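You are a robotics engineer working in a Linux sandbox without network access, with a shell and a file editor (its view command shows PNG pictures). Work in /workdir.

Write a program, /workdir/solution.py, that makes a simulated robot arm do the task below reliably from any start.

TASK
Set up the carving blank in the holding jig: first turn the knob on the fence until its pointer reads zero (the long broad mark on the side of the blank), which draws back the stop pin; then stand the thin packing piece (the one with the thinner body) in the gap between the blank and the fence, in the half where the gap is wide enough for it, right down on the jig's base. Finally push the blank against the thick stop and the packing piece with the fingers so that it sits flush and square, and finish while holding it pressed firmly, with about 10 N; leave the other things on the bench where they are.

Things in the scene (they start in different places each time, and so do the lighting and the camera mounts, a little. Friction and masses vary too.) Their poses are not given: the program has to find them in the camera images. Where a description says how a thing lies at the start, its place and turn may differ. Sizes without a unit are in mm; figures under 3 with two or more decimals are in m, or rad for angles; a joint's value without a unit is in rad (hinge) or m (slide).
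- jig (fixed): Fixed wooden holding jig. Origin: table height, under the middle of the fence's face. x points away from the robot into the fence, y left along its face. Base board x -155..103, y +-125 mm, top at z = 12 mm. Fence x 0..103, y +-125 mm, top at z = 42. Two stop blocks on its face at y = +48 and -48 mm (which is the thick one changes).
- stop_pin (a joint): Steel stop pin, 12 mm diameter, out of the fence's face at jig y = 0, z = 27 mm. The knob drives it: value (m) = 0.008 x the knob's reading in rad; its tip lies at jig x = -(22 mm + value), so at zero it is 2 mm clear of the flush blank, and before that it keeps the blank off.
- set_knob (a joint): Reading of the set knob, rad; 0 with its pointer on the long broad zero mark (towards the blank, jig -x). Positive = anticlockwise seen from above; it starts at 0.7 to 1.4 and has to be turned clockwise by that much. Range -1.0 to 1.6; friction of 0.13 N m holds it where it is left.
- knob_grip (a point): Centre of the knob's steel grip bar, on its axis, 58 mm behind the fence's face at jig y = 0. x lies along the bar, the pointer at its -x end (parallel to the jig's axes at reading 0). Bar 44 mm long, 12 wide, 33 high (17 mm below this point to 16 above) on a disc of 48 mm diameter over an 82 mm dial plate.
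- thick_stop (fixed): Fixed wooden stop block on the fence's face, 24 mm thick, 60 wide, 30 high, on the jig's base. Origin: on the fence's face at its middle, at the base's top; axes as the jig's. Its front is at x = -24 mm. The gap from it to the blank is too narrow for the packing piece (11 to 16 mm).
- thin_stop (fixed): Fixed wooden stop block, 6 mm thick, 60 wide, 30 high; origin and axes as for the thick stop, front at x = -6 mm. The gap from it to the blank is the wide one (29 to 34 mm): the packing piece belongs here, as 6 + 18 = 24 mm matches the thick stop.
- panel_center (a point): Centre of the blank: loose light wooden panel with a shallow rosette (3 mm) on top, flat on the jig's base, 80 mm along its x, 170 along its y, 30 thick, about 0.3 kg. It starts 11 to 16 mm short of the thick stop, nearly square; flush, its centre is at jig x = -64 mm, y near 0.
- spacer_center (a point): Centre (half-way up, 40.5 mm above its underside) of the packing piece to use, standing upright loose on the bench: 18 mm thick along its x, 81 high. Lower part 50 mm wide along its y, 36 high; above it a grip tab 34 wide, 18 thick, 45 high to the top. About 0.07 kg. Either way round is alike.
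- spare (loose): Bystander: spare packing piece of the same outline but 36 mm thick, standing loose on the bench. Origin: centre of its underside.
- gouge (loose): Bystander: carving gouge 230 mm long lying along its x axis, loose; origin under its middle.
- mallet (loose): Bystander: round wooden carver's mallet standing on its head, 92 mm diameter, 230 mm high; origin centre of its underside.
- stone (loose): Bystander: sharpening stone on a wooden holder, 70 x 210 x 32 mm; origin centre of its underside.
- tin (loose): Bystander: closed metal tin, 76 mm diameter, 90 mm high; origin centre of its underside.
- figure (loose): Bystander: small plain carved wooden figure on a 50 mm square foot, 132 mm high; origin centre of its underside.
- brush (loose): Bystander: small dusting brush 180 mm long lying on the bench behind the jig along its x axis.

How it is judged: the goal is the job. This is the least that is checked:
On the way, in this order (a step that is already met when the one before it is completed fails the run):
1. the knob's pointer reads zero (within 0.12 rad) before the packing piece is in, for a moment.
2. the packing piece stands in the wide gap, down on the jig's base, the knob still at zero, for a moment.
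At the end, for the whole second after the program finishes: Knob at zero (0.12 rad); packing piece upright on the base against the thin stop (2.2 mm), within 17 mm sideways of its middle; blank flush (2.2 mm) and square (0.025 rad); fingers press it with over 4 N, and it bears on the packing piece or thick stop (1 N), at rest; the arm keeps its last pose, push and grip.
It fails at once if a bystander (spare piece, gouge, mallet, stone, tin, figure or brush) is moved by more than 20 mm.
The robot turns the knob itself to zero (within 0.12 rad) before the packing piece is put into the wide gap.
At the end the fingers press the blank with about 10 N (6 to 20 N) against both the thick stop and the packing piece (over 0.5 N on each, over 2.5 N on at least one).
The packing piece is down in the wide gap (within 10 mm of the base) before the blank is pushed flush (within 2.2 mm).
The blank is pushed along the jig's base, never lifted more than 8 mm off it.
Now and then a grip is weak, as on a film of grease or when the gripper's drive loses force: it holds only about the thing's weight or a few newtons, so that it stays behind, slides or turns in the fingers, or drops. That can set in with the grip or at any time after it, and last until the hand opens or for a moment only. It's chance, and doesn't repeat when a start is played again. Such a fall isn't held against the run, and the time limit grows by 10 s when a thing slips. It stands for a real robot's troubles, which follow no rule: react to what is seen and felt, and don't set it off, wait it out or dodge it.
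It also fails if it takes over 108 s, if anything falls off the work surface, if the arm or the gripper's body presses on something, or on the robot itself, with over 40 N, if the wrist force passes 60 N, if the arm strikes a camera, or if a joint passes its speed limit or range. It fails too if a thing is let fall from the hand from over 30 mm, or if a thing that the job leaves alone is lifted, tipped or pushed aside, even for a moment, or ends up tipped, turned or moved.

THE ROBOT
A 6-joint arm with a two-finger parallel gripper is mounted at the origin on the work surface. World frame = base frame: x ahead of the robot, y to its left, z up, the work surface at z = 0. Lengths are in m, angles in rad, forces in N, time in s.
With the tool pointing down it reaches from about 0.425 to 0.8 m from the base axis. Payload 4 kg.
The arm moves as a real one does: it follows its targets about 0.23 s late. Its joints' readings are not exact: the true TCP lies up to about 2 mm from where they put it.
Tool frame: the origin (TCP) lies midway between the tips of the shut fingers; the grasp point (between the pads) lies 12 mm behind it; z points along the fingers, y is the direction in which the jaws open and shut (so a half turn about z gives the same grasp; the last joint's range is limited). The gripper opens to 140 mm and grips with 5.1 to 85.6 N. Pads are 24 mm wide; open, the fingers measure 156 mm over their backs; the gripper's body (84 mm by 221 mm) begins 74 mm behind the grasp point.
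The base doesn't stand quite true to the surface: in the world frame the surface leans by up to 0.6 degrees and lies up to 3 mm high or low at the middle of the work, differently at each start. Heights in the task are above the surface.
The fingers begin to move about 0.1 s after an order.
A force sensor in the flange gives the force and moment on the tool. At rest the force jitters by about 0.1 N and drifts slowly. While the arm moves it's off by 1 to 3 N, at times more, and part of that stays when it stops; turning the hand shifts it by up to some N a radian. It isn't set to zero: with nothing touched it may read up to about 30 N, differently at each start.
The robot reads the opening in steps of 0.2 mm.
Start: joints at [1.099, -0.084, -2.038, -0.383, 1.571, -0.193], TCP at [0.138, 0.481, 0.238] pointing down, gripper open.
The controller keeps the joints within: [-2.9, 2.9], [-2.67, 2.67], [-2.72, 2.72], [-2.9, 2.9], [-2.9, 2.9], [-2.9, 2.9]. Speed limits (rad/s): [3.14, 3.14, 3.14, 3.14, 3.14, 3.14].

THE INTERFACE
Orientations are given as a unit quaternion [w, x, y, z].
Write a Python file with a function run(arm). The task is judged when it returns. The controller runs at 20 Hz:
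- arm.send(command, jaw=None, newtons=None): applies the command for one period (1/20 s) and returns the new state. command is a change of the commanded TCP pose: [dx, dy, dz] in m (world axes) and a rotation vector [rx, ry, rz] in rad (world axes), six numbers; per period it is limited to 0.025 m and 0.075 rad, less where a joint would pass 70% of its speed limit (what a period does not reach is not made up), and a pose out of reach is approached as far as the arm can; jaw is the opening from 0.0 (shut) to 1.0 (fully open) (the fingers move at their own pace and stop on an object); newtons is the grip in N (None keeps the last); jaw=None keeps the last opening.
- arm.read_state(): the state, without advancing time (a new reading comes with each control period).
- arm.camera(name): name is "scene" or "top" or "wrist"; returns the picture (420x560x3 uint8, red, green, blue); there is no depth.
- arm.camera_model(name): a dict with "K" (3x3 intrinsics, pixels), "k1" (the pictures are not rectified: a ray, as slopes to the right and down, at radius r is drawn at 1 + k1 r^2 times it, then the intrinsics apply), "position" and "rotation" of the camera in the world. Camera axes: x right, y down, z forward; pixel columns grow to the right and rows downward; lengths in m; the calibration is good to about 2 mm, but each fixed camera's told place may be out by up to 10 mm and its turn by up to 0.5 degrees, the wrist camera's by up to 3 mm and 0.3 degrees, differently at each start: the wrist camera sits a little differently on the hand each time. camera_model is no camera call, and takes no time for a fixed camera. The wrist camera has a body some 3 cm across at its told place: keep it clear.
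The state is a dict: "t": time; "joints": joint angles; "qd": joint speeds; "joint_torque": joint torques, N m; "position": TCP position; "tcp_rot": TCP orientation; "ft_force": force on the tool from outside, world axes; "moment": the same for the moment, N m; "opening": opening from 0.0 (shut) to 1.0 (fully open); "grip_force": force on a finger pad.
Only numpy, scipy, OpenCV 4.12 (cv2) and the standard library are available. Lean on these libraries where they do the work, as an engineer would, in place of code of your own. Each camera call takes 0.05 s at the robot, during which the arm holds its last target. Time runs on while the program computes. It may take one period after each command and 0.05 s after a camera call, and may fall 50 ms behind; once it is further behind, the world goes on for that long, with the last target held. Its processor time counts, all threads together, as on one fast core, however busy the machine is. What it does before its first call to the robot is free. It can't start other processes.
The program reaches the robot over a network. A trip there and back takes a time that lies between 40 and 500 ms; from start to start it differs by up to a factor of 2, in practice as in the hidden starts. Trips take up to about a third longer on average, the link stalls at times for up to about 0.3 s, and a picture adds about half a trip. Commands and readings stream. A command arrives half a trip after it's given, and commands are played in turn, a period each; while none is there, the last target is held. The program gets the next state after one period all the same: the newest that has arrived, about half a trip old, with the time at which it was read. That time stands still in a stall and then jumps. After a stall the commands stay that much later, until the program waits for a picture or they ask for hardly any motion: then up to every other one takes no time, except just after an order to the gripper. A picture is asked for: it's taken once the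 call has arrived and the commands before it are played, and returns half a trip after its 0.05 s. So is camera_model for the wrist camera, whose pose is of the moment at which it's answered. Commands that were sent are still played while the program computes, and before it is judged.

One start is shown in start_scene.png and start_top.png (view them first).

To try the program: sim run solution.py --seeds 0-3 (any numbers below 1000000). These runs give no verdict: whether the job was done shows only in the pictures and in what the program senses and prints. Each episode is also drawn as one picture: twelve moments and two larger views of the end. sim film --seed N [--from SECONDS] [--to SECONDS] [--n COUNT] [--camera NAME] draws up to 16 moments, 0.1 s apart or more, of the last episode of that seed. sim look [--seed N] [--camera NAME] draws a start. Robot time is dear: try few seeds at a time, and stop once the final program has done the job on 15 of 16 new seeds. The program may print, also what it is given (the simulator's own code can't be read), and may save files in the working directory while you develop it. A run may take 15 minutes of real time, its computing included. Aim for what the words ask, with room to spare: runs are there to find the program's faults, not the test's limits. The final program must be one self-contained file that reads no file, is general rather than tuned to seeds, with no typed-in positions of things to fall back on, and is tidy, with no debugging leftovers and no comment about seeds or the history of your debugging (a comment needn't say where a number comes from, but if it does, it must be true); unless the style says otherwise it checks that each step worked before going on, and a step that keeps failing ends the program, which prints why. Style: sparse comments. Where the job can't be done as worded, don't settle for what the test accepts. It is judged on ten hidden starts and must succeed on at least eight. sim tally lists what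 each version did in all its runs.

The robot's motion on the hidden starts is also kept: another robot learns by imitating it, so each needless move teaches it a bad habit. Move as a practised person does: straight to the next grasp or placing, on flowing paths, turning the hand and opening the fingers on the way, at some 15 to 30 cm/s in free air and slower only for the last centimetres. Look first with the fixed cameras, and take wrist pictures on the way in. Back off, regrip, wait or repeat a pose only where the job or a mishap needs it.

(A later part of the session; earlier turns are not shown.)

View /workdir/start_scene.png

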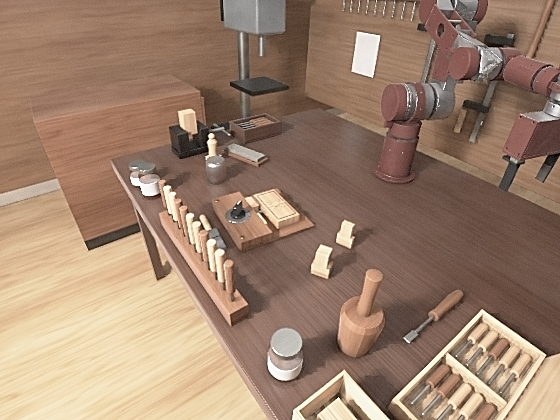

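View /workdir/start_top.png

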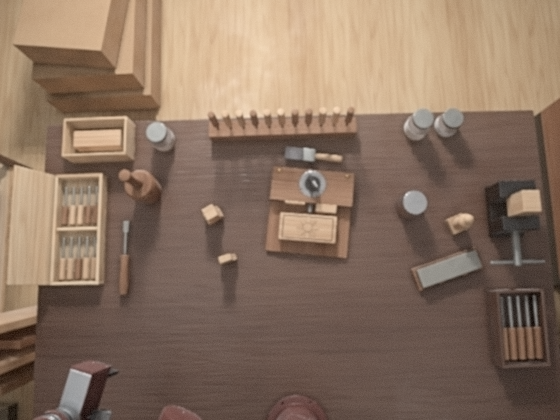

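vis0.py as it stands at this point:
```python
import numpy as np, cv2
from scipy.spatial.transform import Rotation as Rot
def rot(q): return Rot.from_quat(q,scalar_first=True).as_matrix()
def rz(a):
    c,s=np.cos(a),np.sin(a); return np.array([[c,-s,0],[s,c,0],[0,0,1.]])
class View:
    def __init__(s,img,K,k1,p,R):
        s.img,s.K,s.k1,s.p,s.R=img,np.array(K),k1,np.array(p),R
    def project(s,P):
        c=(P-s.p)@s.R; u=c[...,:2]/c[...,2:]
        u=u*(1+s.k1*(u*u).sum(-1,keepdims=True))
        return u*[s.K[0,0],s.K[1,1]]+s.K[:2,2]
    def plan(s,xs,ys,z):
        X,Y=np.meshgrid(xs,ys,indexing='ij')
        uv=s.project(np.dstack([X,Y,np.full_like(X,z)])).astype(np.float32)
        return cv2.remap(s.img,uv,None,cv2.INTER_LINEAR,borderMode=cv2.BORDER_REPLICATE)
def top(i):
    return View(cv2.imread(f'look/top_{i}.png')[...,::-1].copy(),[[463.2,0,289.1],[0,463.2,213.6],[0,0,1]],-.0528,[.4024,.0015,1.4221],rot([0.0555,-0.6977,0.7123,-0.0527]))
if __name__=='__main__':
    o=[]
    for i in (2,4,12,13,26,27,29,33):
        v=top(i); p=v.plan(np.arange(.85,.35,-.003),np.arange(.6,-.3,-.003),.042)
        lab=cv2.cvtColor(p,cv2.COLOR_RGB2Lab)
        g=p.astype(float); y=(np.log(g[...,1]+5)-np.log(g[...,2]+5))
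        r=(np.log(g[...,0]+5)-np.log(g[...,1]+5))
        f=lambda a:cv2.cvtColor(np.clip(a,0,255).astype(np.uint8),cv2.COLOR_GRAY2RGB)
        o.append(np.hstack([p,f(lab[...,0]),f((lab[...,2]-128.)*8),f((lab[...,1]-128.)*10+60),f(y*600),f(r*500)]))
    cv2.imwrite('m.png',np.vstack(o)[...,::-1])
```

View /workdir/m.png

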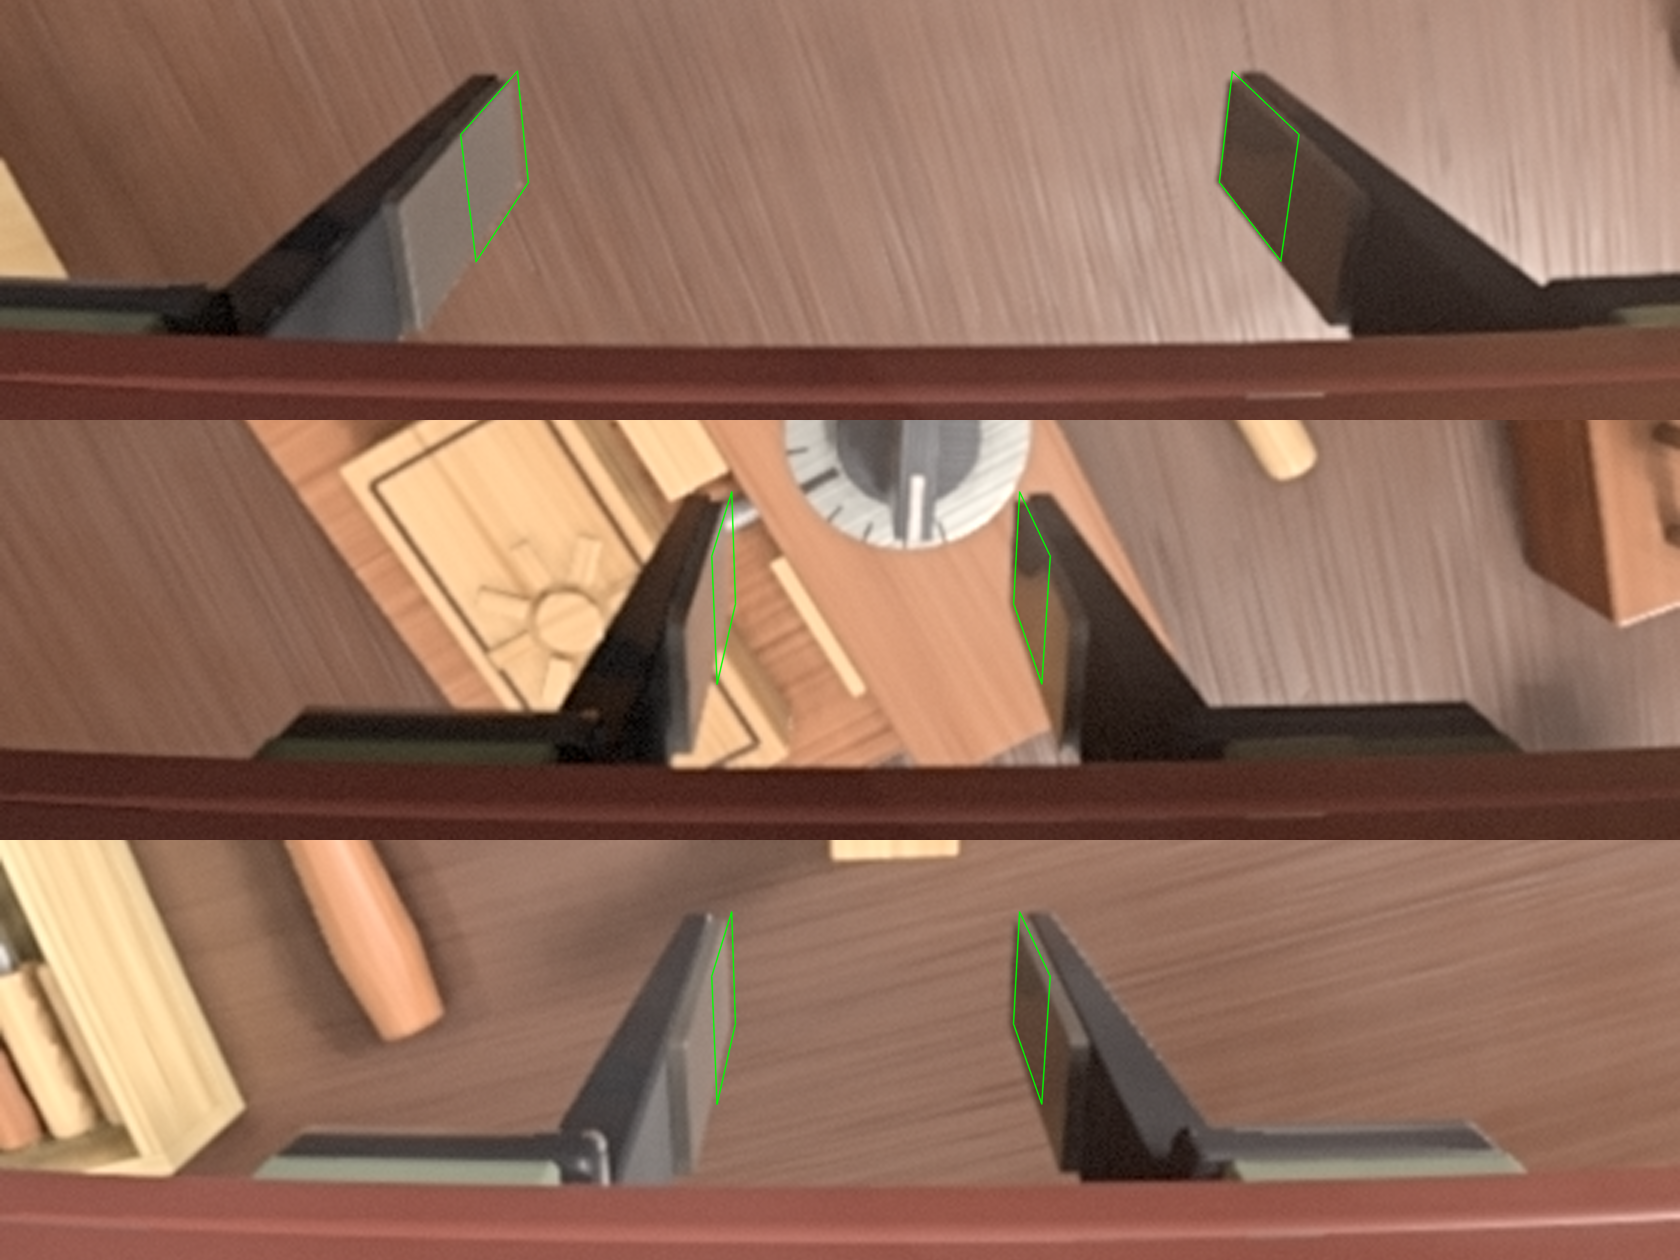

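```bash
cd /workdir; cat > part_vision.py <<'E'
"""Sets up the carving blank in the holding jig: knob to zero, packing piece in, blank pressed home."""
import itertools

import cv2
import numpy as np
from scipy.interpolate import CubicSpline
from scipy.ndimage import gaussian_filter1d
from scipy.optimize import least_squares
from scipy.spatial.transform import Rotation

cv2.setNumThreads(1)

MM = 0.001
UP = np.array([0.0, 0.0, 1.0])
BASE_TOP, FENCE_TOP, BAR_TOP = 0.012, 0.042, 0.086
KNOB_X, STOP_Y = 0.058, 0.048
PIECE_HEIGHT, TAB_WIDTH, BAR_WIDTH = 0.081, 0.034, 0.012
STROKE = 0.140


class Failure(Exception):
    pass


# ---------------------------------------------------------------- geometry

def rz(a):
    c, s = np.cos(a), np.sin(a)
    return np.array([[c, -s, 0], [s, c, 0], [0, 0, 1.0]])


def turn(rotvec):
    return cv2.Rodrigues(np.asarray(rotvec, float))[0]


def rotvec(R):
    return Rotation.from_matrix(R).as_rotvec()


def from_quat(q):
    return Rotation.from_quat(q, scalar_first=True).as_matrix()


def wrap(a, period=2 * np.pi):
    return (a + period / 2) % period - period / 2


def down(yaw):
    return rz(yaw) @ np.diag([1.0, -1.0, -1.0])


class Pose:
    def __init__(self, R, t):
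        self.R, self.t = R, np.asarray(t, float)

    def __call__(self, *p):
        return np.asarray(p[0] if len(p) == 1 else p, float) @ self.R.T + self.t

    def __mul__(self, other):
        return Pose(self.R @ other.R, self(other.t))

    def inv(self):
        return Pose(self.R.T, -self.R.T @ self.t)

    def nudged(self, d):
        return Pose(turn(d[3:6]) @ self.R, self.t + d[:3])

    @property
    def yaw(self):
        return np.arctan2(self.R[1, 0], self.R[0, 0])


def flat(x, y, yaw=0.0, z=0.0):
    return Pose(rz(yaw), [x, y, z])


class Shape:
    """Boxes (x0, x1, y0, y1, z0, z1) and edges to look for, in mm."""

    def __init__(self, boxes, lines, spacing):
        self.boxes = np.array(boxes, float).reshape(-1, 3, 2) * MM
        self.corners = np.array([list(itertools.product(*b)) for b in self.boxes])
        points, tangents = [], []
        for line in lines:
            for a, b in itertools.pairwise(np.array(line, float)):
                length = np.linalg.norm(b - a)
                n = max(1, round(length / spacing))
                points += [a + (b - a) * (i + 0.5) / n for i in range(n)]
                tangents += [(b - a) / length] * n
        self.points, self.tangents = np.array(points) * MM, np.array(tangents)

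    def blocks(self, pose, eye, points):
        inv = pose.inv()
        start = inv(eye)
        ray = (inv(points) - start)[:, None, :, None] + 1e-12
        hits = (self.boxes + [0.2 * MM, -0.2 * MM] - start[:, None]) / ray
        enter, leave = hits.min(3).max(2), hits.max(3).min(2)
        return ((enter < leave) & (enter < 1) & (leave > 0)).any(1)


def rim(x0, x1, y0, y1, z):
    return [(x0, y0, z), (x1, y0, z), (x1, y1, z), (x0, y1, z), (x0, y0, z)]


def jig_shape(thin_side):
    stops = [(-t, 0, s * 48 - 30, s * 48 + 30, 12, 42) for s, t in ((thin_side, 6), (-thin_side, 24))]
    boxes = [(-155, 103, -125, 125, 0, 12), (0, 103, -125, 125, 0, 42), (38, 78, -20, 20, 42, 80)]
    lines = [rim(0, 103, -125, 125, 42),
             [(0, -125, 12), (-155, -125, 12), (-155, 125, 12), (0, 125, 12)],
             [(58 + 41 * np.cos(a), 41 * np.sin(a), 44) for a in np.linspace(0, 2 * np.pi, 49)]]
    lines += [[(0, s[2], 42), (s[0], s[2], 42), (s[0], s[3], 42), (0, s[3], 42)] for s in stops]
    return Shape(boxes + stops, lines, 6)


def piece_shape(thickness):
    h = thickness / 2
    outline = [(-25, 0), (25, 0), (25, 36), (17, 36), (17, 81), (-17, 81), (-17, 36), (-25, 36), (-25, 0)]
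    lines = [[(x, y, z) for y, z in outline] for x in (-h, h)]
    lines += [[(-h, y, z), (h, y, z)] for y, z in outline[:-1]]
    return Shape([(-h, h, -25, 25, 0, 36), (-h, h, -17, 17, 30, 81)], lines, 3.5)


def hand_shape(gap):
    g = gap / MM / 2
    boxes = [(-14, 14, g - 1.5, g + 11, -30, 2), (-14, 14, g - 1.5, g + 17, -90, -30),
             (-24, 24, g - 1.5, g + 55, -125, -85)]
    boxes += [(x0, x1, -y1, -y0, z0, z1) for x0, x1, y0, y1, z0, z1 in boxes]
    return Shape(boxes + [(-45, 45, -115, 115, -170, -125)], [], 1)


JIG = {side: jig_shape(side) for side in (1, -1)}
BLANK = Shape([(-40, 40, -85, 85, 12, 42)], [rim(-40, 40, -85, 85, 42)], 6)
PIECE, SPARE = piece_shape(18), piece_shape(36)


# ---------------------------------------------------------------- vision

class View:
    def __init__(self, image, model, pose, hand=()):
        self.K, self.k1, self.pose, self.hand = np.array(model["K"]), model["k1"], pose, list(hand)
        self.lab = cv2.cvtColor(image, cv2.COLOR_RGB2Lab).astype(np.float32)
        self.smooth = cv2.GaussianBlur(self.lab, (0, 0), 0.7) * np.float32([1, 2, 2])

    def project(self, points):
        c = (points - self.pose.t) @ self.pose.R
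        u = c[..., :2] / np.maximum(c[..., 2:], 0.01)
        u = u * (1 + self.k1 * np.minimum((u * u).sum(-1, keepdims=True), 3))
        return u * self.K.diagonal()[:2] + self.K[:2, 2]

    def sample(self, image, uv):
        grid = np.float32(uv).reshape(len(uv), -1, 2)
        out = cv2.remap(image, grid, None, cv2.INTER_LINEAR, borderMode=cv2.BORDER_REPLICATE)
        return out.reshape(uv.shape[:-1] + image.shape[2:])

    def sees(self, points, bodies=()):
        uv = self.project(points)
        ok = ((uv > 4) & (uv < np.array(self.lab.shape[1::-1]) - 5)).all(1)
        for shape, pose in [*bodies, *self.hand]:
            ok &= ~shape.blocks(pose, self.pose.t, points)
        return ok

    def edges(self, bodies, others=()):
        """The visible edge points of the bodies: which they are, their pixels and their normals."""
        points = np.vstack([pose(shape.points) for shape, pose in bodies])
        tangents = np.vstack([shape.tangents @ pose.R.T for shape, pose in bodies])
        uv = self.project(points)
        along = self.project(points + tangents * MM) - uv
        length = np.linalg.norm(along, axis=1)
        scale = self.K[0, 0] * MM / np.linalg.norm(points - self.pose.t, axis=1)
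        ok = self.sees(points, [*bodies, *others]) & (length > 0.25 * scale)
        return ok, uv[ok], (along[ok] / length[ok, None])[:, ::-1] * [1, -1]

    def contrast(self, uv, normals):
        step = self.sample(self.smooth, uv + 0.75 * normals) - self.sample(self.smooth, uv - 0.75 * normals)
        return np.linalg.norm(step, axis=-1)


def slide(view, bodies, reach, others=()):
    """The level shift, within reach, that lays the bodies' edges best on the picture's; and its score."""
    ok, uv, normals = view.edges(bodies, others)
    if ok.sum() < 12:
        return np.zeros(3), 0.0
    points = np.vstack([pose(shape.points) for shape, pose in bodies])[ok]
    rates = np.stack([view.project(points + d) - uv for d in np.eye(3)[:2] * MM], 1) / MM
    grid = np.linspace(-reach, reach, 2 * int(reach * np.abs(rates).max((1, 2)).mean() / 1.5) + 3)
    shifts = np.array(list(itertools.product(grid, grid)))
    strength = view.contrast(uv[:, None] + shifts @ rates, normals[:, None])
    score = (strength / (strength + 12)).mean(0)
    return np.append(shifts[score.argmax()], 0), score.max()


def fit(view, place, sigma, others=(), reaches=(4, 2.5, 1.5)):
    """Fits the parameters of place(d) -> [(shape, pose)] to the picture's edges, with prior spread sigma.
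    Returns them and the share of the visible edge that was found."""
    sigma = np.array(sigma)
    d, share = np.zeros(len(sigma)), 0.0

    def points(d):
        return np.vstack([pose(shape.points) for shape, pose in place(d)])

    for reach in reaches:
        ok, uv, normals = view.edges(place(d), others)
        if ok.sum() < 12:
            return d, 0.0
        offsets = np.arange(-reach - 0.25, reach + 0.3, 0.25)
        strength = view.contrast(uv[:, None] + offsets[:, None] * normals[:, None], normals[:, None])
        inner = strength[:, 1:-1]
        peaks = inner * (inner >= strength[:, :-2]) * (inner >= strength[:, 2:])
        best = (peaks * np.exp(-0.5 * (offsets[1:-1] / reach) ** 2)).argmax(1)
        peak, found = peaks[np.arange(len(best)), best], offsets[1:-1][best]
        weight = peak / (peak + 12)
        J = np.stack([((view.project(points(d + e)[ok]) - uv) * normals).sum(1)
                      for e in np.diag(sigma) * 0.01], 1) * 100
        A = np.vstack([J * weight[:, None], np.eye(len(d))])
        b = np.concatenate([found * weight, -d / sigma])
        x = least_squares(lambda x: A @ x - b, np.zeros(len(d)), jac=lambda x: A, loss="soft_l1",
                          f_scale=0.4, max_nfev=12).x
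        d = d + x * sigma
        share = np.mean((peak > 5) & (np.abs(found - J @ x) < 1))
    return d, share
E
cat > dev.py <<'E'
import cv2,numpy as np,pickle
np.set_printoptions(precision=4,suppress=True,linewidth=200)
def draw(v,bodies,others=(),S=2,crop=None):
    im=cv2.cvtColor(v.lab.astype(np.uint8),cv2.COLOR_Lab2BGR); im=cv2.resize(im,None,fx=S,fy=S,interpolation=cv2.INTER_CUBIC)
    ok,uv,n=v.edges(bodies,others)
    for p in (uv+.5)*S-.5: cv2.circle(im,tuple(int(x) for x in np.round(p*16)),16,(255,60,0),-1,cv2.LINE_AA,4)
    if crop:
        c=np.clip((uv.mean(0)*S).astype(int),crop,np.array(im.shape[1::-1])-crop); im=im[c[1]-crop:c[1]+crop,c[0]-crop:c[0]+crop]
    return im
def sheet(ims,n,f='m.png'):
    ims=list(ims)+[ims[0]*0]*(-len(ims)%n)
    cv2.imwrite(f,np.vstack([np.hstack(ims[i:i+n]) for i in range(0,len(ims),n)]))
E
cat > a3.py <<'E'
from part_vision import *
from dev import *
import time
log,pics,j,B=pickle.load(open('d/e1.pk','rb'))
o=[];V={}
for k,(n,im,m,s0,s1,s2) in enumerate(pics):
    T=Pose(from_quat(s1['tcp_rot']),s1['position']); T2=Pose(from_quat(s2['tcp_rot']),s2['position'])
    C=Pose(from_quat(m['rotation']),m['position'])
    v=V[k]=View(im,m,T*T2.inv()*C,[(hand_shape(s1['opening']*.14),T)]) if n=='wrist' else View(im,m,C)
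    t=time.time()
    if k in(0,1,3,4,5,8):
        jig=flat(*j); bl=flat(-.0775,0)
        r=[slide(v,[(JIG[s],jig)],.025,[(BLANK,jig*bl)]) for s in (1,-1)]
        jig.t+=r[1][0]
        pl=lambda d:[(JIG[-1],jig.nudged(d)),(BLANK,jig.nudged(d)*flat(-.0775+d[6],d[7],d[8]))]
        d,sh=fit(v,pl,[.01,.01,.004,.005,.005,.05,.004,.006,.03],reaches=(5,4,2.5,1.5))
        J=jig.nudged(d); print(k,r[0][1],r[1][1],J(.058,0,.042),J.yaw,d[3:5],d[6:],sh,time.time()-t)
        if k>1:
          o.append(draw(v,pl(d),S=1.5))
          for zt in np.arange(.078,.095,.002):
            pass
    if k in (6,7):
        P=flat(B[0],B[1],B[2]); s,sc=slide(v,[(PIECE,P)],.025); P.t+=s
        d,sh=fit(v,lambda d:[(PIECE,P.nudged(d))],[.01,.01,.003,.005,.005,.2]); Q=P.nudged(d)
        print(k,sc,Q.t,Q(0,0,.06),Q.yaw,sh,time.time()-t); o.append(draw(v,[(PIECE,Q)],S=1.5))
sheet(o,2)
# triangulate stripe
from scipy.optimize import least_squares
obs={3:[(240+297/4.5,160+352/4.5)],4:[(240+(900-585)/4.5,175+383/4.5)],5:[(250+(1478-1170)/4.5,150+368/4.5)],8:[(190+262/4.5,55+(873-585)/4.5)]}
r=least_squares(lambda p:np.concatenate([V[k].project(p)-(np.array(obs[k][0])-.39) for k in obs]),[.64,-.04,.08]);print(r.x,r.fun)
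E
python3 a3.py
```

View /workdir/m.png

```text
0 0.6375131 0.68095136 [ 0.6431 -0.0422  0.0444] 0.17869648506455696 [ 0.0004 -0.0007] [ 0.0004 -0.0015 -0.0092] 0.9758064516129032 0.08397197723388672
1 0.72577 0.7599218 [ 0.6623 -0.0531  0.041 ] 0.17869035053898874 [0.0022 0.0072] [ 0.0009 -0.0023 -0.0027] 0.9568965517241379 0.05742025375366211
3 0.63470054 0.689285 [ 0.6514 -0.0572  0.0417] 0.19015966585972863 [-0.0003  0.0084] [ 0.0002 -0.0016 -0.0069] 0.9959349593495935 0.17383360862731934
4 0.6472224 0.68102515 [ 0.6514 -0.0568  0.0409] 0.19024581863529094 [-0.0017  0.0104] [ 0.0003 -0.0017 -0.005 ] 0.9950248756218906 0.2095792293548584
5 0.61697435 0.6516231 [ 0.6521 -0.0558  0.0413] 0.18986523377425976 [0.0021 0.0094] [0. 0. 0.] 0.9940476190476191 0.1773242950439453
6 0.58859605 [0.4969 0.3097 0.0026] [0.4976 0.3098 0.0626] -0.20731561609917584 0.9393939393939394 0.048989295959472656
7 0.5786291 [ 0.4977  0.3098 -0.0013] [0.4983 0.3097 0.0587] -0.20715278284545985 0.9041095890410958 0.10069155693054199
8 0.5695546 0.6363817 [ 0.6512 -0.055   0.0406] 0.19124234838077206 [0.0004 0.0124] [ 0.0002 -0.002  -0.0087] 0.9786476868327402 0.2916696071624756
[ 0.6517 -0.0564  0.0857] [-0.376  -0.5337  0.2059 -0.4631  0.2738  1.029   0.458  -0.5888]
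```

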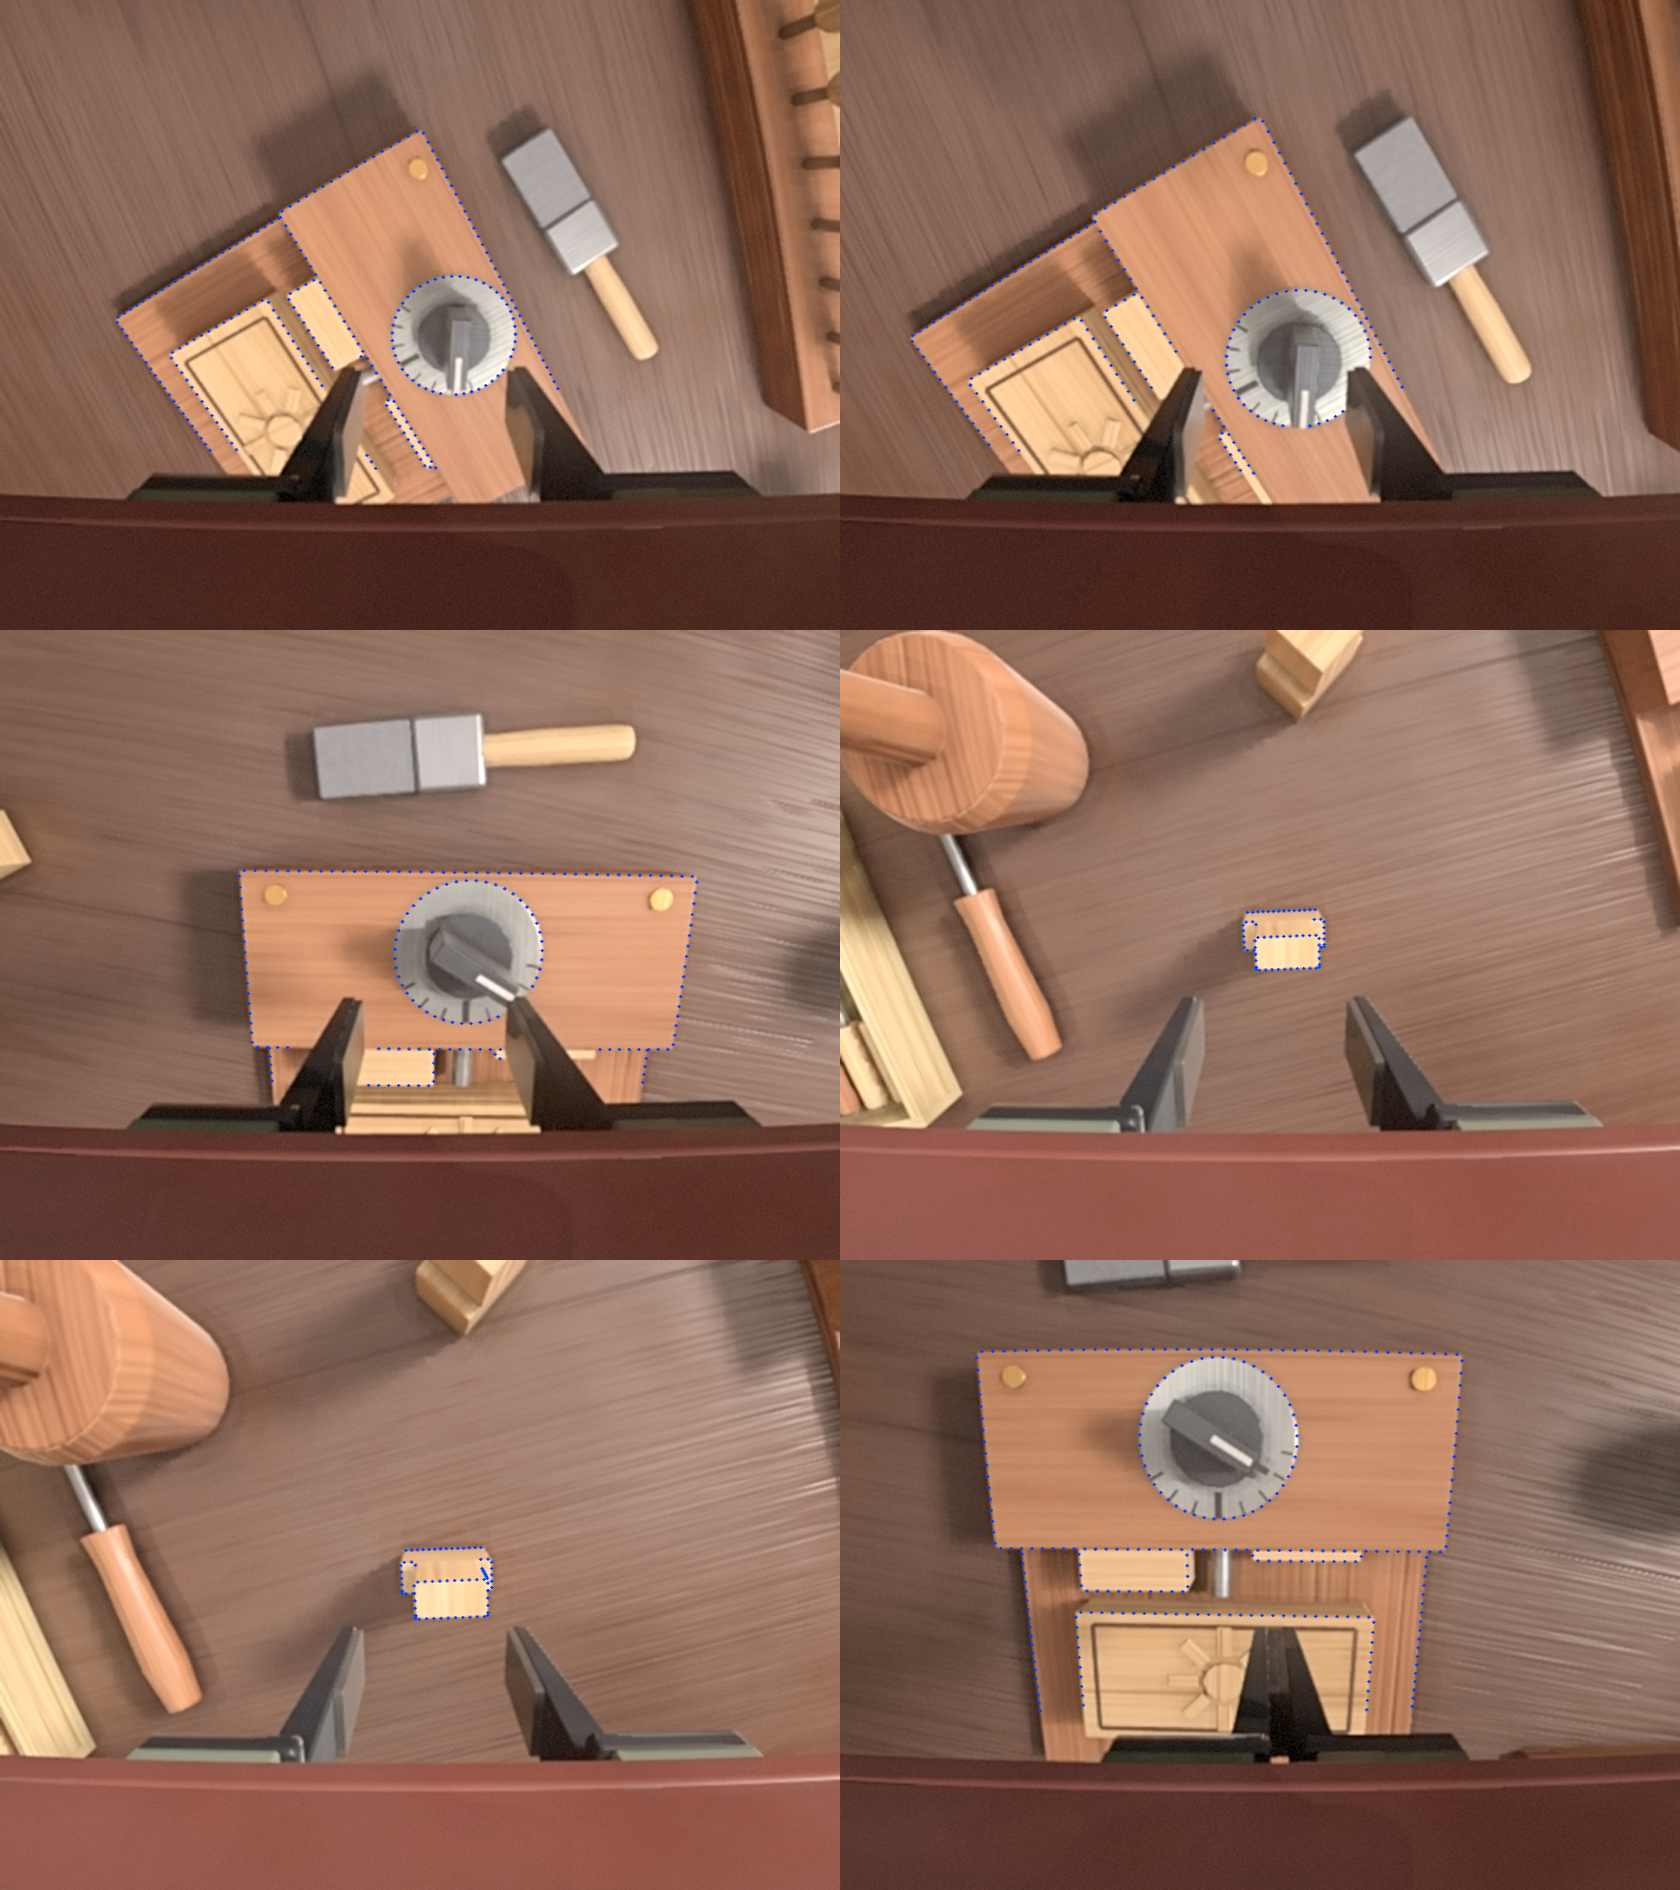

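```bash
cd /workdir; cat > a4.py <<'E'
from part_vision import *
from dev import *
log,pics,j,B=pickle.load(open('d/e1.pk','rb'))
S=[l[2] for l in log]; q=np.array([s['joints'] for s in S]); p=np.array([s['position'] for s in S])
for i in range(0,len(S),20): print(q[i],p[i],np.hypot(*p[i,:2]),S[i]['joint_torque'].round(1))
r=p[:,0]*np.cos(q[:,0])+p[:,1]*np.sin(q[:,0]); print((-p[:,0]*np.sin(q[:,0])+p[:,1]*np.cos(q[:,0]))[::40])
for sg in (1,-1):
  a=q[:,1]; b=q[:,1]+sg*q[:,2]
  A=np.c_[np.sin(a),np.cos(a),np.sin(b),np.cos(b),np.ones(len(a))]
  for y in (r,p[:,2]): x,res,*_=np.linalg.lstsq(A,y,rcond=None); print(sg,x,res)
E
python3 a4.py
```

```text
[ 1.0986 -0.0838 -2.0473 -0.3786  1.5708 -0.1925] [0.1358 0.4763 0.2326] 0.49529603530128546 [ -0.2 -26.2  25.8  -6.1  -0.   -0. ]
[ 1.0262 -0.1374 -2.0961 -0.3883  1.571  -0.2632] [0.1634 0.4546 0.2354] 0.48309820827596106 [ -3.9 -26.1  23.4  -7.1  -0.1  -0.3]
[ 0.3091 -0.216  -2.2592 -0.4791  1.5749 -0.9608] [0.3895 0.2259 0.2084] 0.4502558489383644 [-1.3 -5.5 29.2 -7.3  0.2 -0.1]
[-0.1773  0.3527 -1.7526 -0.5369  1.5823 -1.4273] [ 0.6138 -0.0097  0.1784] 0.6138450528032796 [  0.2 -39.3  25.   -5.5   0.3  -0.1]
[-0.2132  0.4394 -1.6398 -0.5129  1.5843 -1.4631] [ 0.6423 -0.0376  0.1754] 0.643383233344967 [ -1.5 -36.5  22.3  -7.6   0.2  -0.2]
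[-0.2132  0.5251 -1.6951 -0.6536  1.5843 -1.4631] [ 0.6421 -0.0376  0.1259] 0.643175696237436 [ -1.5 -40.6  21.8  -7.2   0.2  -0.2]
[-0.2129  0.5251 -1.7023 -0.6661  1.581  -0.9233] [ 0.6419 -0.0382  0.1253] 0.643042399348202 [  1.5 -44.4  21.8  -7.2  -0.2   0.2]
[-0.2089  0.5242 -1.7055 -0.6726  1.5738 -0.4088] [ 0.642  -0.0375  0.1259] 0.6431379087341192 [  1.4 -47.7  21.9  -7.3  -0.2   0.1]
[-0.0545  0.4048 -1.8576 -0.7067  1.5698 -0.129 ] [0.6005 0.0628 0.135 ] 0.6037375652262104 [  3.6 -43.5  21.3  -7.1  -0.1   0.3]
[ 0.3871  0.3055 -1.9138 -0.6621  1.5613  0.6098] [0.4971 0.3033 0.1562] 0.5822934018308967 [ -1.1 -31.9  24.7  -5.6  -0.3   0.1]
[ 0.4191  0.3303 -1.9069 -0.6769  1.56    0.667 ] [0.4902 0.3201 0.1486] 0.5854093821397427 [  1.  -29.3  20.7  -7.4  -0.1   0.1]
[ 0.3754  0.3786 -1.9727 -0.7902  1.5607  0.5953] [0.4948 0.295  0.1164] 0.5760451752180539 [ -4.2 -42.2  19.1  -7.3   0.1  -0.3]
[-0.1512  0.3013 -2.058  -0.8052  1.5705 -0.2292] [0.5537 0.0123 0.1243] 0.5537918579979164 [ -0.4 -28.4  23.9  -5.5   0.2  -0.2]
[0.0957 0.0967 0.0992 0.0983 0.0954 0.0929 0.0956]
1 [0.0091 0.186  0.0082 0.1813 0.4073] [0.0007]
1 [-0.5056  0.3785 -0.0641  0.2548 -0.1061] [0.0008]
-1 [ 0.3095 -0.0121  0.3791 -0.0647  0.1512] [0.0002]
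-1 [-0.0052  0.3051  0.0576  0.2564 -0.025 ] [0.0002]
```

```bash
cd /workdir; cat >> a4.py <<'E'
def fk(x,q):
    a=q[:,1]; b=a-q[:,2]; c=b+q[:,3]
    return np.c_[x[0]+x[1]*np.sin(a)+x[2]*np.sin(b)+x[3]*np.cos(b)+x[4]*np.sin(c)+x[5]*np.cos(c), x[6]+x[1]*np.cos(a)+x[2]*np.cos(b)-x[3]*np.sin(b)+x[4]*np.cos(c)-x[5]*np.sin(c)]
R=np.array([from_quat(s['tcp_rot']) for s in S])
o=least_squares(lambda x:np.r_[(fk(x,q)-np.c_[r,p[:,2]]).ravel(),x[0]],[0,.3,.3,0,.1,.3,.2]); print(o.x,np.abs(o.fun).max())
for z in (.02,.12,.2):
  for rr in (.39,.40,.41,.425,.44):
    f=lambda u:fk(o.x,np.array([[0,u[0],u[1],np.pi/2-u[0]+u[1]]]))[0]-[np.sqrt(rr**2-.096**2),z]
    print(z,rr,least_squares(f,[.3,-2.2]).x)
E
python3 a4.py | tail -16
```

```text
[ 0.      0.3155  0.3128 -0.      0.2271  0.2604  0.3014] 1.4227740971844982e-05
0.02 0.39 [ 0.4009 -2.6517]
0.02 0.4 [ 0.4078 -2.6181]
0.02 0.41 [ 0.4159 -2.5844]
0.02 0.425 [ 0.43   -2.5335]
0.02 0.44 [ 0.446  -2.4823]
0.12 0.39 [-0.1921 -2.5927]
0.12 0.4 [-0.1511 -2.5622]
0.12 0.41 [-0.1124 -2.5312]
0.12 0.425 [-0.058 -2.484]
0.12 0.44 [-0.0073 -2.4358]
0.2 0.39 [-0.4433 -2.429 ]
0.2 0.4 [-0.3984 -2.4044]
0.2 0.41 [-0.3552 -2.379 ]
0.2 0.425 [-0.2932 -2.3393]
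0.2 0.44 [-0.2344 -2.2979]
```

```bash
cd /workdir; python3 - <<'E'
s=open('part_vision.py').read()
s=s.replace('''        ray = (inv(points) - start)[:, None, :, None] + 1e-12
        hits = (self.boxes + [0.2 * MM, -0.2 * MM] - start[:, None]) / ray
        enter, leave = hits.min(3).max(2), hits.max(3).min(2)
        return ((enter < leave) & (enter < 1) & (leave > 0)).any(1)''','''        ray = (inv(points) - start).T[:, None] + 1e-12
        a = (self.boxes[..., 0] + 0.2 * MM - start).T[..., None] / ray
        b = (self.boxes[..., 1] - 0.2 * MM - start).T[..., None] / ray
        enter, leave = np.minimum(a, b).max(0), np.maximum(a, b).min(0)
        return ((enter < leave) & (enter < 1) & (leave > 0)).any(0)''')
s=s.replace("from scipy.interpolate import CubicSpline\nfrom scipy.ndimage import gaussian_filter1d\n","")
s=s.replace("0.042, 0.086","0.042, 0.0865")
open('part_vision.py','w').write(s)
E
cat > part_find.py <<'E'


def plan(view, xs, ys, z):
    X, Y = np.meshgrid(xs, ys, indexing="ij")
    return view.sample(view.smooth, view.project(np.dstack([X, Y, np.full_like(X, z)])))


def peaks(score, size, count):
    tops = np.argwhere(score == cv2.dilate(score, np.ones((size, size), np.uint8)))
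    return tops[np.argsort(-score[tuple(tops.T)])[:count]]


def fit_jig(view, side, jig, blank, others=()):
    """Refines the jig's pose and the blank's pose on it."""
    def place(d):
        return [(JIG[side], jig.nudged(d)), (BLANK, jig.nudged(d) * blank * flat(*d[6:]))]

    d, share = fit(view, place, [0.01, 0.01, 0.004, 0.005, 0.005, 0.05, 0.004, 0.006, 0.03], others)
    return jig.nudged(d), blank * flat(*d[6:]), share


def find_jig(view):
    """The jig's pose, the blank's pose on it and the side (+-1 along y) of the thin stop."""
    step = 0.006
    xs, ys = np.arange(0.2, 1.0, step), np.arange(-0.6, 0.6, step)
    yellow = np.ascontiguousarray(plan(view, xs, ys, FENCE_TOP)[..., 2])
    X, Y = np.mgrid[-30:31, -30:31] * step
    best = (-1, None)
    for yaw in np.arange(-0.8, 0.81, 0.05):
        x, y = np.cos(yaw) * X + np.sin(yaw) * Y - 0.026, np.cos(yaw) * Y - np.sin(yaw) * X
        template = ((abs(x + 0.026) < 0.129) & (abs(y) < 0.125)) - 1.6 * (np.hypot(x - KNOB_X, y) < 0.041)
        match = cv2.matchTemplate(yellow, cv2.GaussianBlur(np.float32(template), (0, 0), 0.8), cv2.TM_CCOEFF_NORMED)
        _, score, _, (j, i) = cv2.minMaxLoc(match)
        if score > best[0]:
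            best = (score, flat(xs[i + 30], ys[j + 30], yaw) * flat(0.026, 0))
    if best[0] < 0.55:
        raise Failure("the jig is not in the top picture")
    jig, blank, _ = fit_jig(view, 1, best[1], flat(-0.0775, 0))
    patch = np.array([(x, y, FENCE_TOP) for x in (-0.018, -0.015, -0.012) for y in np.linspace(0.028, 0.068, 9)])
    left, right = (view.sample(view.smooth, view.project(jig(patch * [1, s, 1])))[:, 0].mean() for s in (1, -1))
    side = 1 if left < right else -1
    return (*fit_jig(view, side, jig, blank)[:2], side)


def likeness(view, wood, shape, pose):
    """How well the shape's silhouette matches a patch of light wood near pose, and where."""
    corners = view.project(pose(shape.corners))
    u, v = np.round(corners.mean((0, 1))).astype(int)
    if not (22 <= u < wood.shape[1] - 22 and 22 <= v < wood.shape[0] - 22):
        return -1.0, pose
    template = np.zeros((140, 140), np.uint8)
    for box in corners:
        cv2.fillConvexPoly(template, cv2.convexHull(np.int32(np.round((box - [u, v] + 17.5) * 4 - 0.5))), 255)
    template = cv2.GaussianBlur(np.float32(cv2.resize(template, (35, 35), interpolation=cv2.INTER_AREA)), (0, 0), 1.0)
    match = cv2.matchTemplate(wood[v - 21:v + 22, u - 21:u + 22], template, cv2.TM_CCOEFF_NORMED)
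    _, score, _, at = cv2.minMaxLoc(match)
    centre = pose(0, 0, 0.04)
    rates = (view.project(centre + np.eye(3)[:2] * MM) - view.project(centre)) / MM
    return score, Pose(pose.R, pose.t + np.append(np.linalg.solve(rates.T, np.array(at) - 4.0), 0))


def find_pieces(view, jig):
    """The standing packing piece and the spare."""
    wood = view.smooth[..., 0] + 1.5 * view.smooth[..., 2]
    step = 0.004
    xs, ys = np.arange(0.3, 0.8, step), np.arange(-0.45, 0.45, step)
    level = plan(view, xs, ys, 0.05) @ np.float32([1, 0, 1.5])
    blob = cv2.GaussianBlur(level, (0, 0), 2.5) - cv2.GaussianBlur(level, (0, 0), 8)
    X, Y = np.meshgrid(xs, ys, indexing="ij")
    local = jig.inv()(np.dstack([X, Y, 0 * X]))
    blob[(abs(local[..., 0] + 0.026) < 0.145) & (abs(local[..., 1]) < 0.14)] = 0
    found = []
    for i, j in peaks(blob, 9, 12):
        found.append([max((likeness(view, wood, shape, flat(xs[i], ys[j], yaw))
                           for yaw in np.arange(-0.5, 0.5, 1 / 14) * np.pi), key=lambda r: r[0])
                      for shape in (PIECE, SPARE)])
    return found


def knob_reading(view, jig, span=(-1.0, 1.6)):
    """The angle of the white stripe on the knob's bar, and its contrast."""
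    angles = np.arange(*span, 0.015)
    r = -np.linspace(0.004, 0.018, 8)
    stripe = np.array([[(x, y, 0) for x in r] for y in (0, -0.0038, 0.0038)])
    shifts = np.array([(0, y, 0) for y in np.arange(-0.002, 0.0021, 0.0005)])
    points = np.stack([(stripe + shifts[:, None, None]) @ rz(a).T for a in angles]) + [KNOB_X, 0, BAR_TOP]
    light = view.sample(view.lab, view.project(jig(points)))[..., 0]
    contrast = (light[:, :, 0] - light[:, :, 1:].max(2)).mean(2)
    i, _ = np.unravel_index(contrast.argmax(), contrast.shape)
    return angles[i], contrast.max()
E
cat part_vision.py part_find.py > vv.py
cat > a5.py <<'E'
from vv import *
from dev import *
import time
def top(i): return View(cv2.imread(f'look/top_{i}.png')[...,::-1].copy(),dict(K=[[463.2,0,289.1],[0,463.2,213.6],[0,0,1]],k1=-.0528),Pose(from_quat([0.0555,-0.6977,0.7123,-0.0527]),[.4024,.0015,1.4221]))
if __name__=='__main__':
  o=[]
  for i in range(1,37):
    t=time.time(); v=top(i); jig,bl,side=find_jig(v); t1=time.time(); F=find_pieces(v,jig); t2=time.time()
    F.sort(key=lambda f:-max(f[0][0],f[1][0]))
    print(i,jig.t,round(jig.yaw,2),side,bl.t[:2],np.round(knob_reading(v,jig,(.6,1.5)),2),'%.2f %.2f'%(t1-t,t2-t1),' | '.join('%.2f %.2f (%.2f %.2f)'%(f[0][0],f[1][0],*f[0][1].t[:2]) for f in F[:4]))
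  log,pics,j,B=pickle.load(open('d/e1.pk','rb'))
  for k in (3,4,5,8):
    n,im,m,s0,s1,s2=pics[k]; v=View(im,m,Pose(from_quat(m['rotation']),m['position']),[(hand_shape(s1['opening']*.14),Pose(from_quat(s1['tcp_rot']),s1['position']))])
    t=time.time(); jig,bl,sh=fit_jig(v,-1,flat(.595,-.067,.19),flat(-.0775,0)); print(knob_reading(v,jig),sh,time.time()-t)
E
OMP_NUM_THREADS=1 python3 a5.py
```

```text
1 [ 0.5858 -0.0524  0.0026] 0.18 -1 [-0.0769 -0.0016] [ 1.04 34.94] 0.35 0.31 0.91 0.95 (0.65 0.27) | 0.95 0.77 (0.49 0.32) | 0.65 0.76 (0.71 -0.39) | 0.61 0.67 (0.65 0.44)
2 [ 0.5909 -0.1138  0.0006] -0.2 -1 [-0.0776 -0.0017] [ 1.2  38.89] 0.09 0.25 0.92 0.91 (0.67 0.27) | 0.81 0.83 (0.60 -0.45) | 0.81 0.71 (0.60 0.33) | 0.69 0.71 (0.74 0.38)
3 [ 0.6409 -0.0878  0.0102] -0.01 -1 [-0.0773 -0.0007] [ 1.44 41.45] 0.11 0.29 0.90 0.90 (0.70 0.23) | 0.86 0.73 (0.51 0.25) | 0.77 0.78 (0.61 -0.46) | 0.71 0.77 (0.72 -0.46)
4 [ 0.6108 -0.0866 -0.0025] -0.2 1 [-0.0765 -0.0007] [ 0.96 33.54] 0.10 0.26 0.87 0.87 (0.67 0.27) | 0.84 0.67 (0.55 0.36) | 0.67 0.76 (0.67 -0.42) | 0.67 0.72 (0.73 0.38)
5 [0.6033 0.0183 0.0178] -0.1 -1 [-0.0772 -0.0009] [ 1.28 42.37] 0.14 0.30 0.89 0.93 (0.69 0.23) | 0.91 0.77 (0.47 0.35) | 0.64 0.77 (0.69 -0.40) | 0.76 0.71 (0.60 -0.46)
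6 [ 0.5525 -0.0824  0.0167] -0.08 -1 [-0.0766 -0.0066] [ 1.25 38.56] 0.10 0.29 0.83 0.80 (0.69 0.22) | 0.83 0.70 (0.39 0.31) | 0.75 0.81 (0.57 -0.46) | 0.64 0.76 (0.62 -0.36)
7 [0.6064 0.0362 0.0229] -0.16 1 [-0.0769 -0.0028] [ 1.1  40.27] 0.11 0.29 0.84 0.81 (0.71 0.25) | 0.84 0.69 (0.53 0.27) | 0.62 0.73 (0.68 -0.43) | 0.69 0.71 (0.70 0.39)
8 [0.5597 0.0379 0.018 ] 0.07 1 [-0.0775 -0.0048] [ 1.04 39.51] 0.11 0.29 0.88 0.71 (0.50 0.29) | 0.80 0.87 (0.55 -0.46) | 0.85 0.84 (0.66 0.25) | 0.65 0.77 (0.67 -0.39)
9 [ 0.6116 -0.1272  0.0051] 0.11 1 [-0.0773 -0.0058] [ 1.2  34.08] 0.11 0.29 0.93 0.92 (0.68 0.27) | 0.89 0.73 (0.44 0.29) | 0.78 0.83 (0.59 -0.32) | 0.65 0.76 (0.66 -0.42)
10 [ 0.6493 -0.0609  0.0043] -0.19 1 [-0.0775  0.0003] [ 1.37 36.01] 0.11 0.32 0.93 0.87 (0.66 0.32) | 0.88 0.74 (0.53 0.37) | 0.81 0.86 (0.57 -0.46) | 0.65 0.77 (0.66 -0.43)
11 [ 0.5723 -0.0942 -0.0014] -0.2 1 [-0.0767  0.0021] [ 1.31 34.61] 0.12 0.33 0.92 0.92 (0.71 0.21) | 0.88 0.72 (0.45 0.32) | 0.67 0.73 (0.68 0.35) | 0.67 0.73 (0.58 -0.46)
12 [0.6512 0.0102 0.0148] -0.16 1 [-0.0767 -0.005 ] [ 1.07 39.94] 0.10 0.30 0.90 0.91 (0.72 0.31) | 0.87 0.71 (0.52 0.40) | 0.65 0.75 (0.65 -0.44) | 0.59 0.69 (0.72 0.42)
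13 [ 0.6342 -0.0505  0.0077] -0.11 -1 [-0.0768 -0.005 ] [ 0.95 30.35] 0.10 0.29 0.86 0.92 (0.64 0.31) | 0.88 0.72 (0.48 0.24) | 0.69 0.81 (0.71 -0.40) | 0.73 0.76 (0.54 -0.46)
14 [ 0.623  -0.0736  0.0154] 0.1 -1 [-0.0783  0.0017] [ 1.11 36.5 ] 0.11 0.29 0.90 0.75 (0.45 0.27) | 0.89 0.87 (0.73 0.27) | 0.68 0.75 (0.74 0.38) | 0.66 0.70 (0.72 -0.42)
15 [0.663  0.0062 0.004 ] -0.22 1 [-0.0761  0.0007] [ 1.31 34.58] 0.11 0.29 0.92 0.86 (0.69 0.25) | 0.89 0.69 (0.48 0.29) | 0.64 0.74 (0.72 -0.41) | 0.64 0.70 (0.73 0.36)
16 [ 0.5837 -0.0626  0.0085] -0.06 1 [-0.0761 -0.0034] [ 1.43 36.07] 0.13 0.38 0.88 0.72 (0.52 0.25) | 0.88 0.86 (0.69 0.23) | 0.67 0.76 (0.72 -0.44) | 0.65 0.72 (0.65 0.37)
17 [ 0.5726 -0.1531  0.016 ] -0.09 1 [-0.0769 -0.0054] [ 0.72 35.83] 0.13 0.29 0.85 0.79 (0.66 0.23) | 0.81 0.66 (0.49 0.30) | 0.69 0.73 (0.57 -0.46) | 0.62 0.72 (0.66 -0.41)
18 [ 0.6581 -0.0252  0.0072] -0.21 -1 [-0.0764  0.0048] [ 0.75 32.34] 0.11 0.31 0.88 0.92 (0.69 0.27) | 0.88 0.71 (0.53 0.28) | 0.66 0.75 (0.76 0.41) | 0.73 0.66 (0.60 -0.44)
19 [0.553  0.0305 0.0056] -0.2 1 [-0.0768 -0.0012] [ 1.13 34.84] 0.13 0.36 0.88 0.86 (0.68 0.27) | 0.87 0.68 (0.48 0.30) | 0.62 0.76 (0.63 -0.38) | 0.70 0.60 (0.79 0.03)
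20 [0.5656 0.0025 0.0057] -0.01 -1 [-0.0779 -0.0032] [ 1.28 40.95] 0.13 0.31 0.87 0.72 (0.50 0.23) | 0.87 0.87 (0.67 0.27) | 0.76 0.82 (0.57 -0.45) | 0.64 0.78 (0.66 -0.38)
21 [0.5841 0.0092 0.0231] -0.17 -1 [-0.0761  0.0053] [ 1.19 36.57] 0.14 0.35 0.87 0.71 (0.48 0.25) | 0.85 0.82 (0.70 0.32) | 0.63 0.75 (0.63 -0.40) | 0.74 0.64 (0.77 0.09)
22 [ 0.5959 -0.101   0.0346] 0.05 -1 [-0.0775 -0.0005] [ 1.29 38.77] 0.12 0.32 0.86 0.67 (0.48 0.28) | 0.82 0.77 (0.70 0.27) | 0.68 0.76 (0.72 -0.45) | 0.64 0.60 (0.72 0.41)
23 [ 0.6509 -0.0596  0.0006] -0.2 -1 [-0.0773 -0.0058] [ 0.96 34.76] 0.13 0.29 0.90 0.84 (0.70 0.27) | 0.70 0.83 (0.69 -0.42) | 0.83 0.68 (0.50 0.35) | 0.77 0.83 (0.60 -0.44)
24 [ 0.6177 -0.1204  0.0152] -0.04 1 [-0.0777  0.005 ] [ 1.13 36.89] 0.11 0.29 0.89 0.76 (0.49 0.28) | 0.87 0.85 (0.68 0.23) | 0.78 0.81 (0.57 -0.44) | 0.67 0.79 (0.70 -0.41)
25 [ 0.5936 -0.15   -0.0003] -0.05 -1 [-0.0764 -0.0011] [ 1.16 30.18] 0.13 0.32 0.92 0.92 (0.72 0.27) | 0.88 0.72 (0.47 0.33) | 0.66 0.78 (0.67 -0.40) | 0.75 0.74 (0.59 -0.46)
26 [ 0.6214 -0.0627  0.0011] 0.04 1 [-0.0774  0.0048] [ 0.87 34.03] 0.11 0.30 0.93 0.87 (0.66 0.27) | 0.89 0.71 (0.53 0.33) | 0.65 0.77 (0.64 -0.39) | 0.70 0.74 (0.71 0.44)
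27 [ 0.6632 -0.0621  0.0037] -0.11 1 [-0.0774  0.0035] [ 0.96 37.38] 0.10 0.28 0.88 0.88 (0.55 -0.44) | 0.82 0.81 (0.65 0.29) | 0.76 0.67 (0.55 0.22) | 0.59 0.64 (0.67 -0.43)
28 [ 0.607  -0.0419  0.0031] -0.21 -1 [-0.0765  0.0034] [ 0.93 40.08] 0.10 0.35 0.88 0.85 (0.66 0.28) | 0.80 0.86 (0.57 -0.44) | 0.80 0.69 (0.50 0.32) | 0.65 0.77 (0.68 -0.43)
29 [ 0.6364 -0.0815  0.0295] -0.09 1 [-0.0768  0.0061] [ 0.81 35.58] 0.11 0.30 0.86 0.86 (0.68 0.22) | 0.85 0.69 (0.57 0.32) | 0.65 0.78 (0.68 -0.44) | 0.69 0.72 (0.73 0.36)
30 [ 0.545  -0.0497  0.0252] 0.04 1 [-0.0765  0.0052] [ 1.31 33.21] 0.12 0.32 0.92 0.87 (0.66 0.27) | 0.88 0.68 (0.48 0.28) | 0.65 0.73 (0.67 0.42) | 0.60 0.70 (0.67 -0.39)
31 [ 0.5857 -0.1119 -0.0007] -0.05 1 [-0.0758  0.0012] [ 0.78 37.69] 0.10 0.30 0.91 0.90 (0.69 0.25) | 0.88 0.71 (0.48 0.28) | 0.79 0.84 (0.54 -0.40) | 0.67 0.80 (0.67 -0.41)
32 [ 0.5921 -0.0071  0.0225] -0.07 1 [-0.0769  0.001 ] [ 1.11 36.63] 0.14 0.39 0.82 0.79 (0.66 0.27) | 0.81 0.67 (0.49 0.24) | 0.75 0.77 (0.64 -0.46) | 0.62 0.73 (0.68 -0.36)
33 [ 0.6025 -0.0962  0.0321] -0.14 -1 [-0.0782 -0.0049] [ 1.2  37.33] 0.15 0.40 0.83 0.79 (0.74 0.21) | 0.80 0.65 (0.59 0.20) | 0.65 0.77 (0.66 -0.44) | 0.56 0.66 (0.47 -0.39)
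34 [ 0.576  -0.0306  0.0001] 0.02 -1 [-0.0765  0.0023] [ 1.38 33.64] 0.14 0.39 0.90 0.89 (0.68 0.23) | 0.82 0.88 (0.56 -0.39) | 0.87 0.70 (0.54 0.21) | 0.70 0.75 (0.66 -0.43)
35 [ 0.5978 -0.0273  0.0343] 0.17 1 [-0.0774  0.0057] [ 0.74 34.95] 0.14 0.35 0.91 0.92 (0.67 0.27) | 0.86 0.75 (0.47 0.29) | 0.69 0.74 (0.72 0.37) | 0.61 0.71 (0.66 -0.42)
36 [ 0.5577 -0.1058  0.013 ] -0.07 1 [-0.0776  0.0014] [ 0.9  33.59] 0.12 0.34 0.90 0.89 (0.70 0.31) | 0.83 0.67 (0.52 0.29) | 0.82 0.81 (0.62 -0.44) | 0.66 0.79 (0.72 -0.37)
(np.float64(1.0100000000000016), np.float32(92.86035)) 0.9959349593495935 0.04515647888183594
(np.float64(1.055000000000002), np.float32(86.30884)) 0.9950738916256158 0.05287885665893555
(np.float64(1.0100000000000016), np.float32(128.86804)) 0.9940119760479041 0.03542065620422363
(np.float64(1.0400000000000018), np.float32(110.38806)) 0.9750889679715302 0.04433465003967285
```

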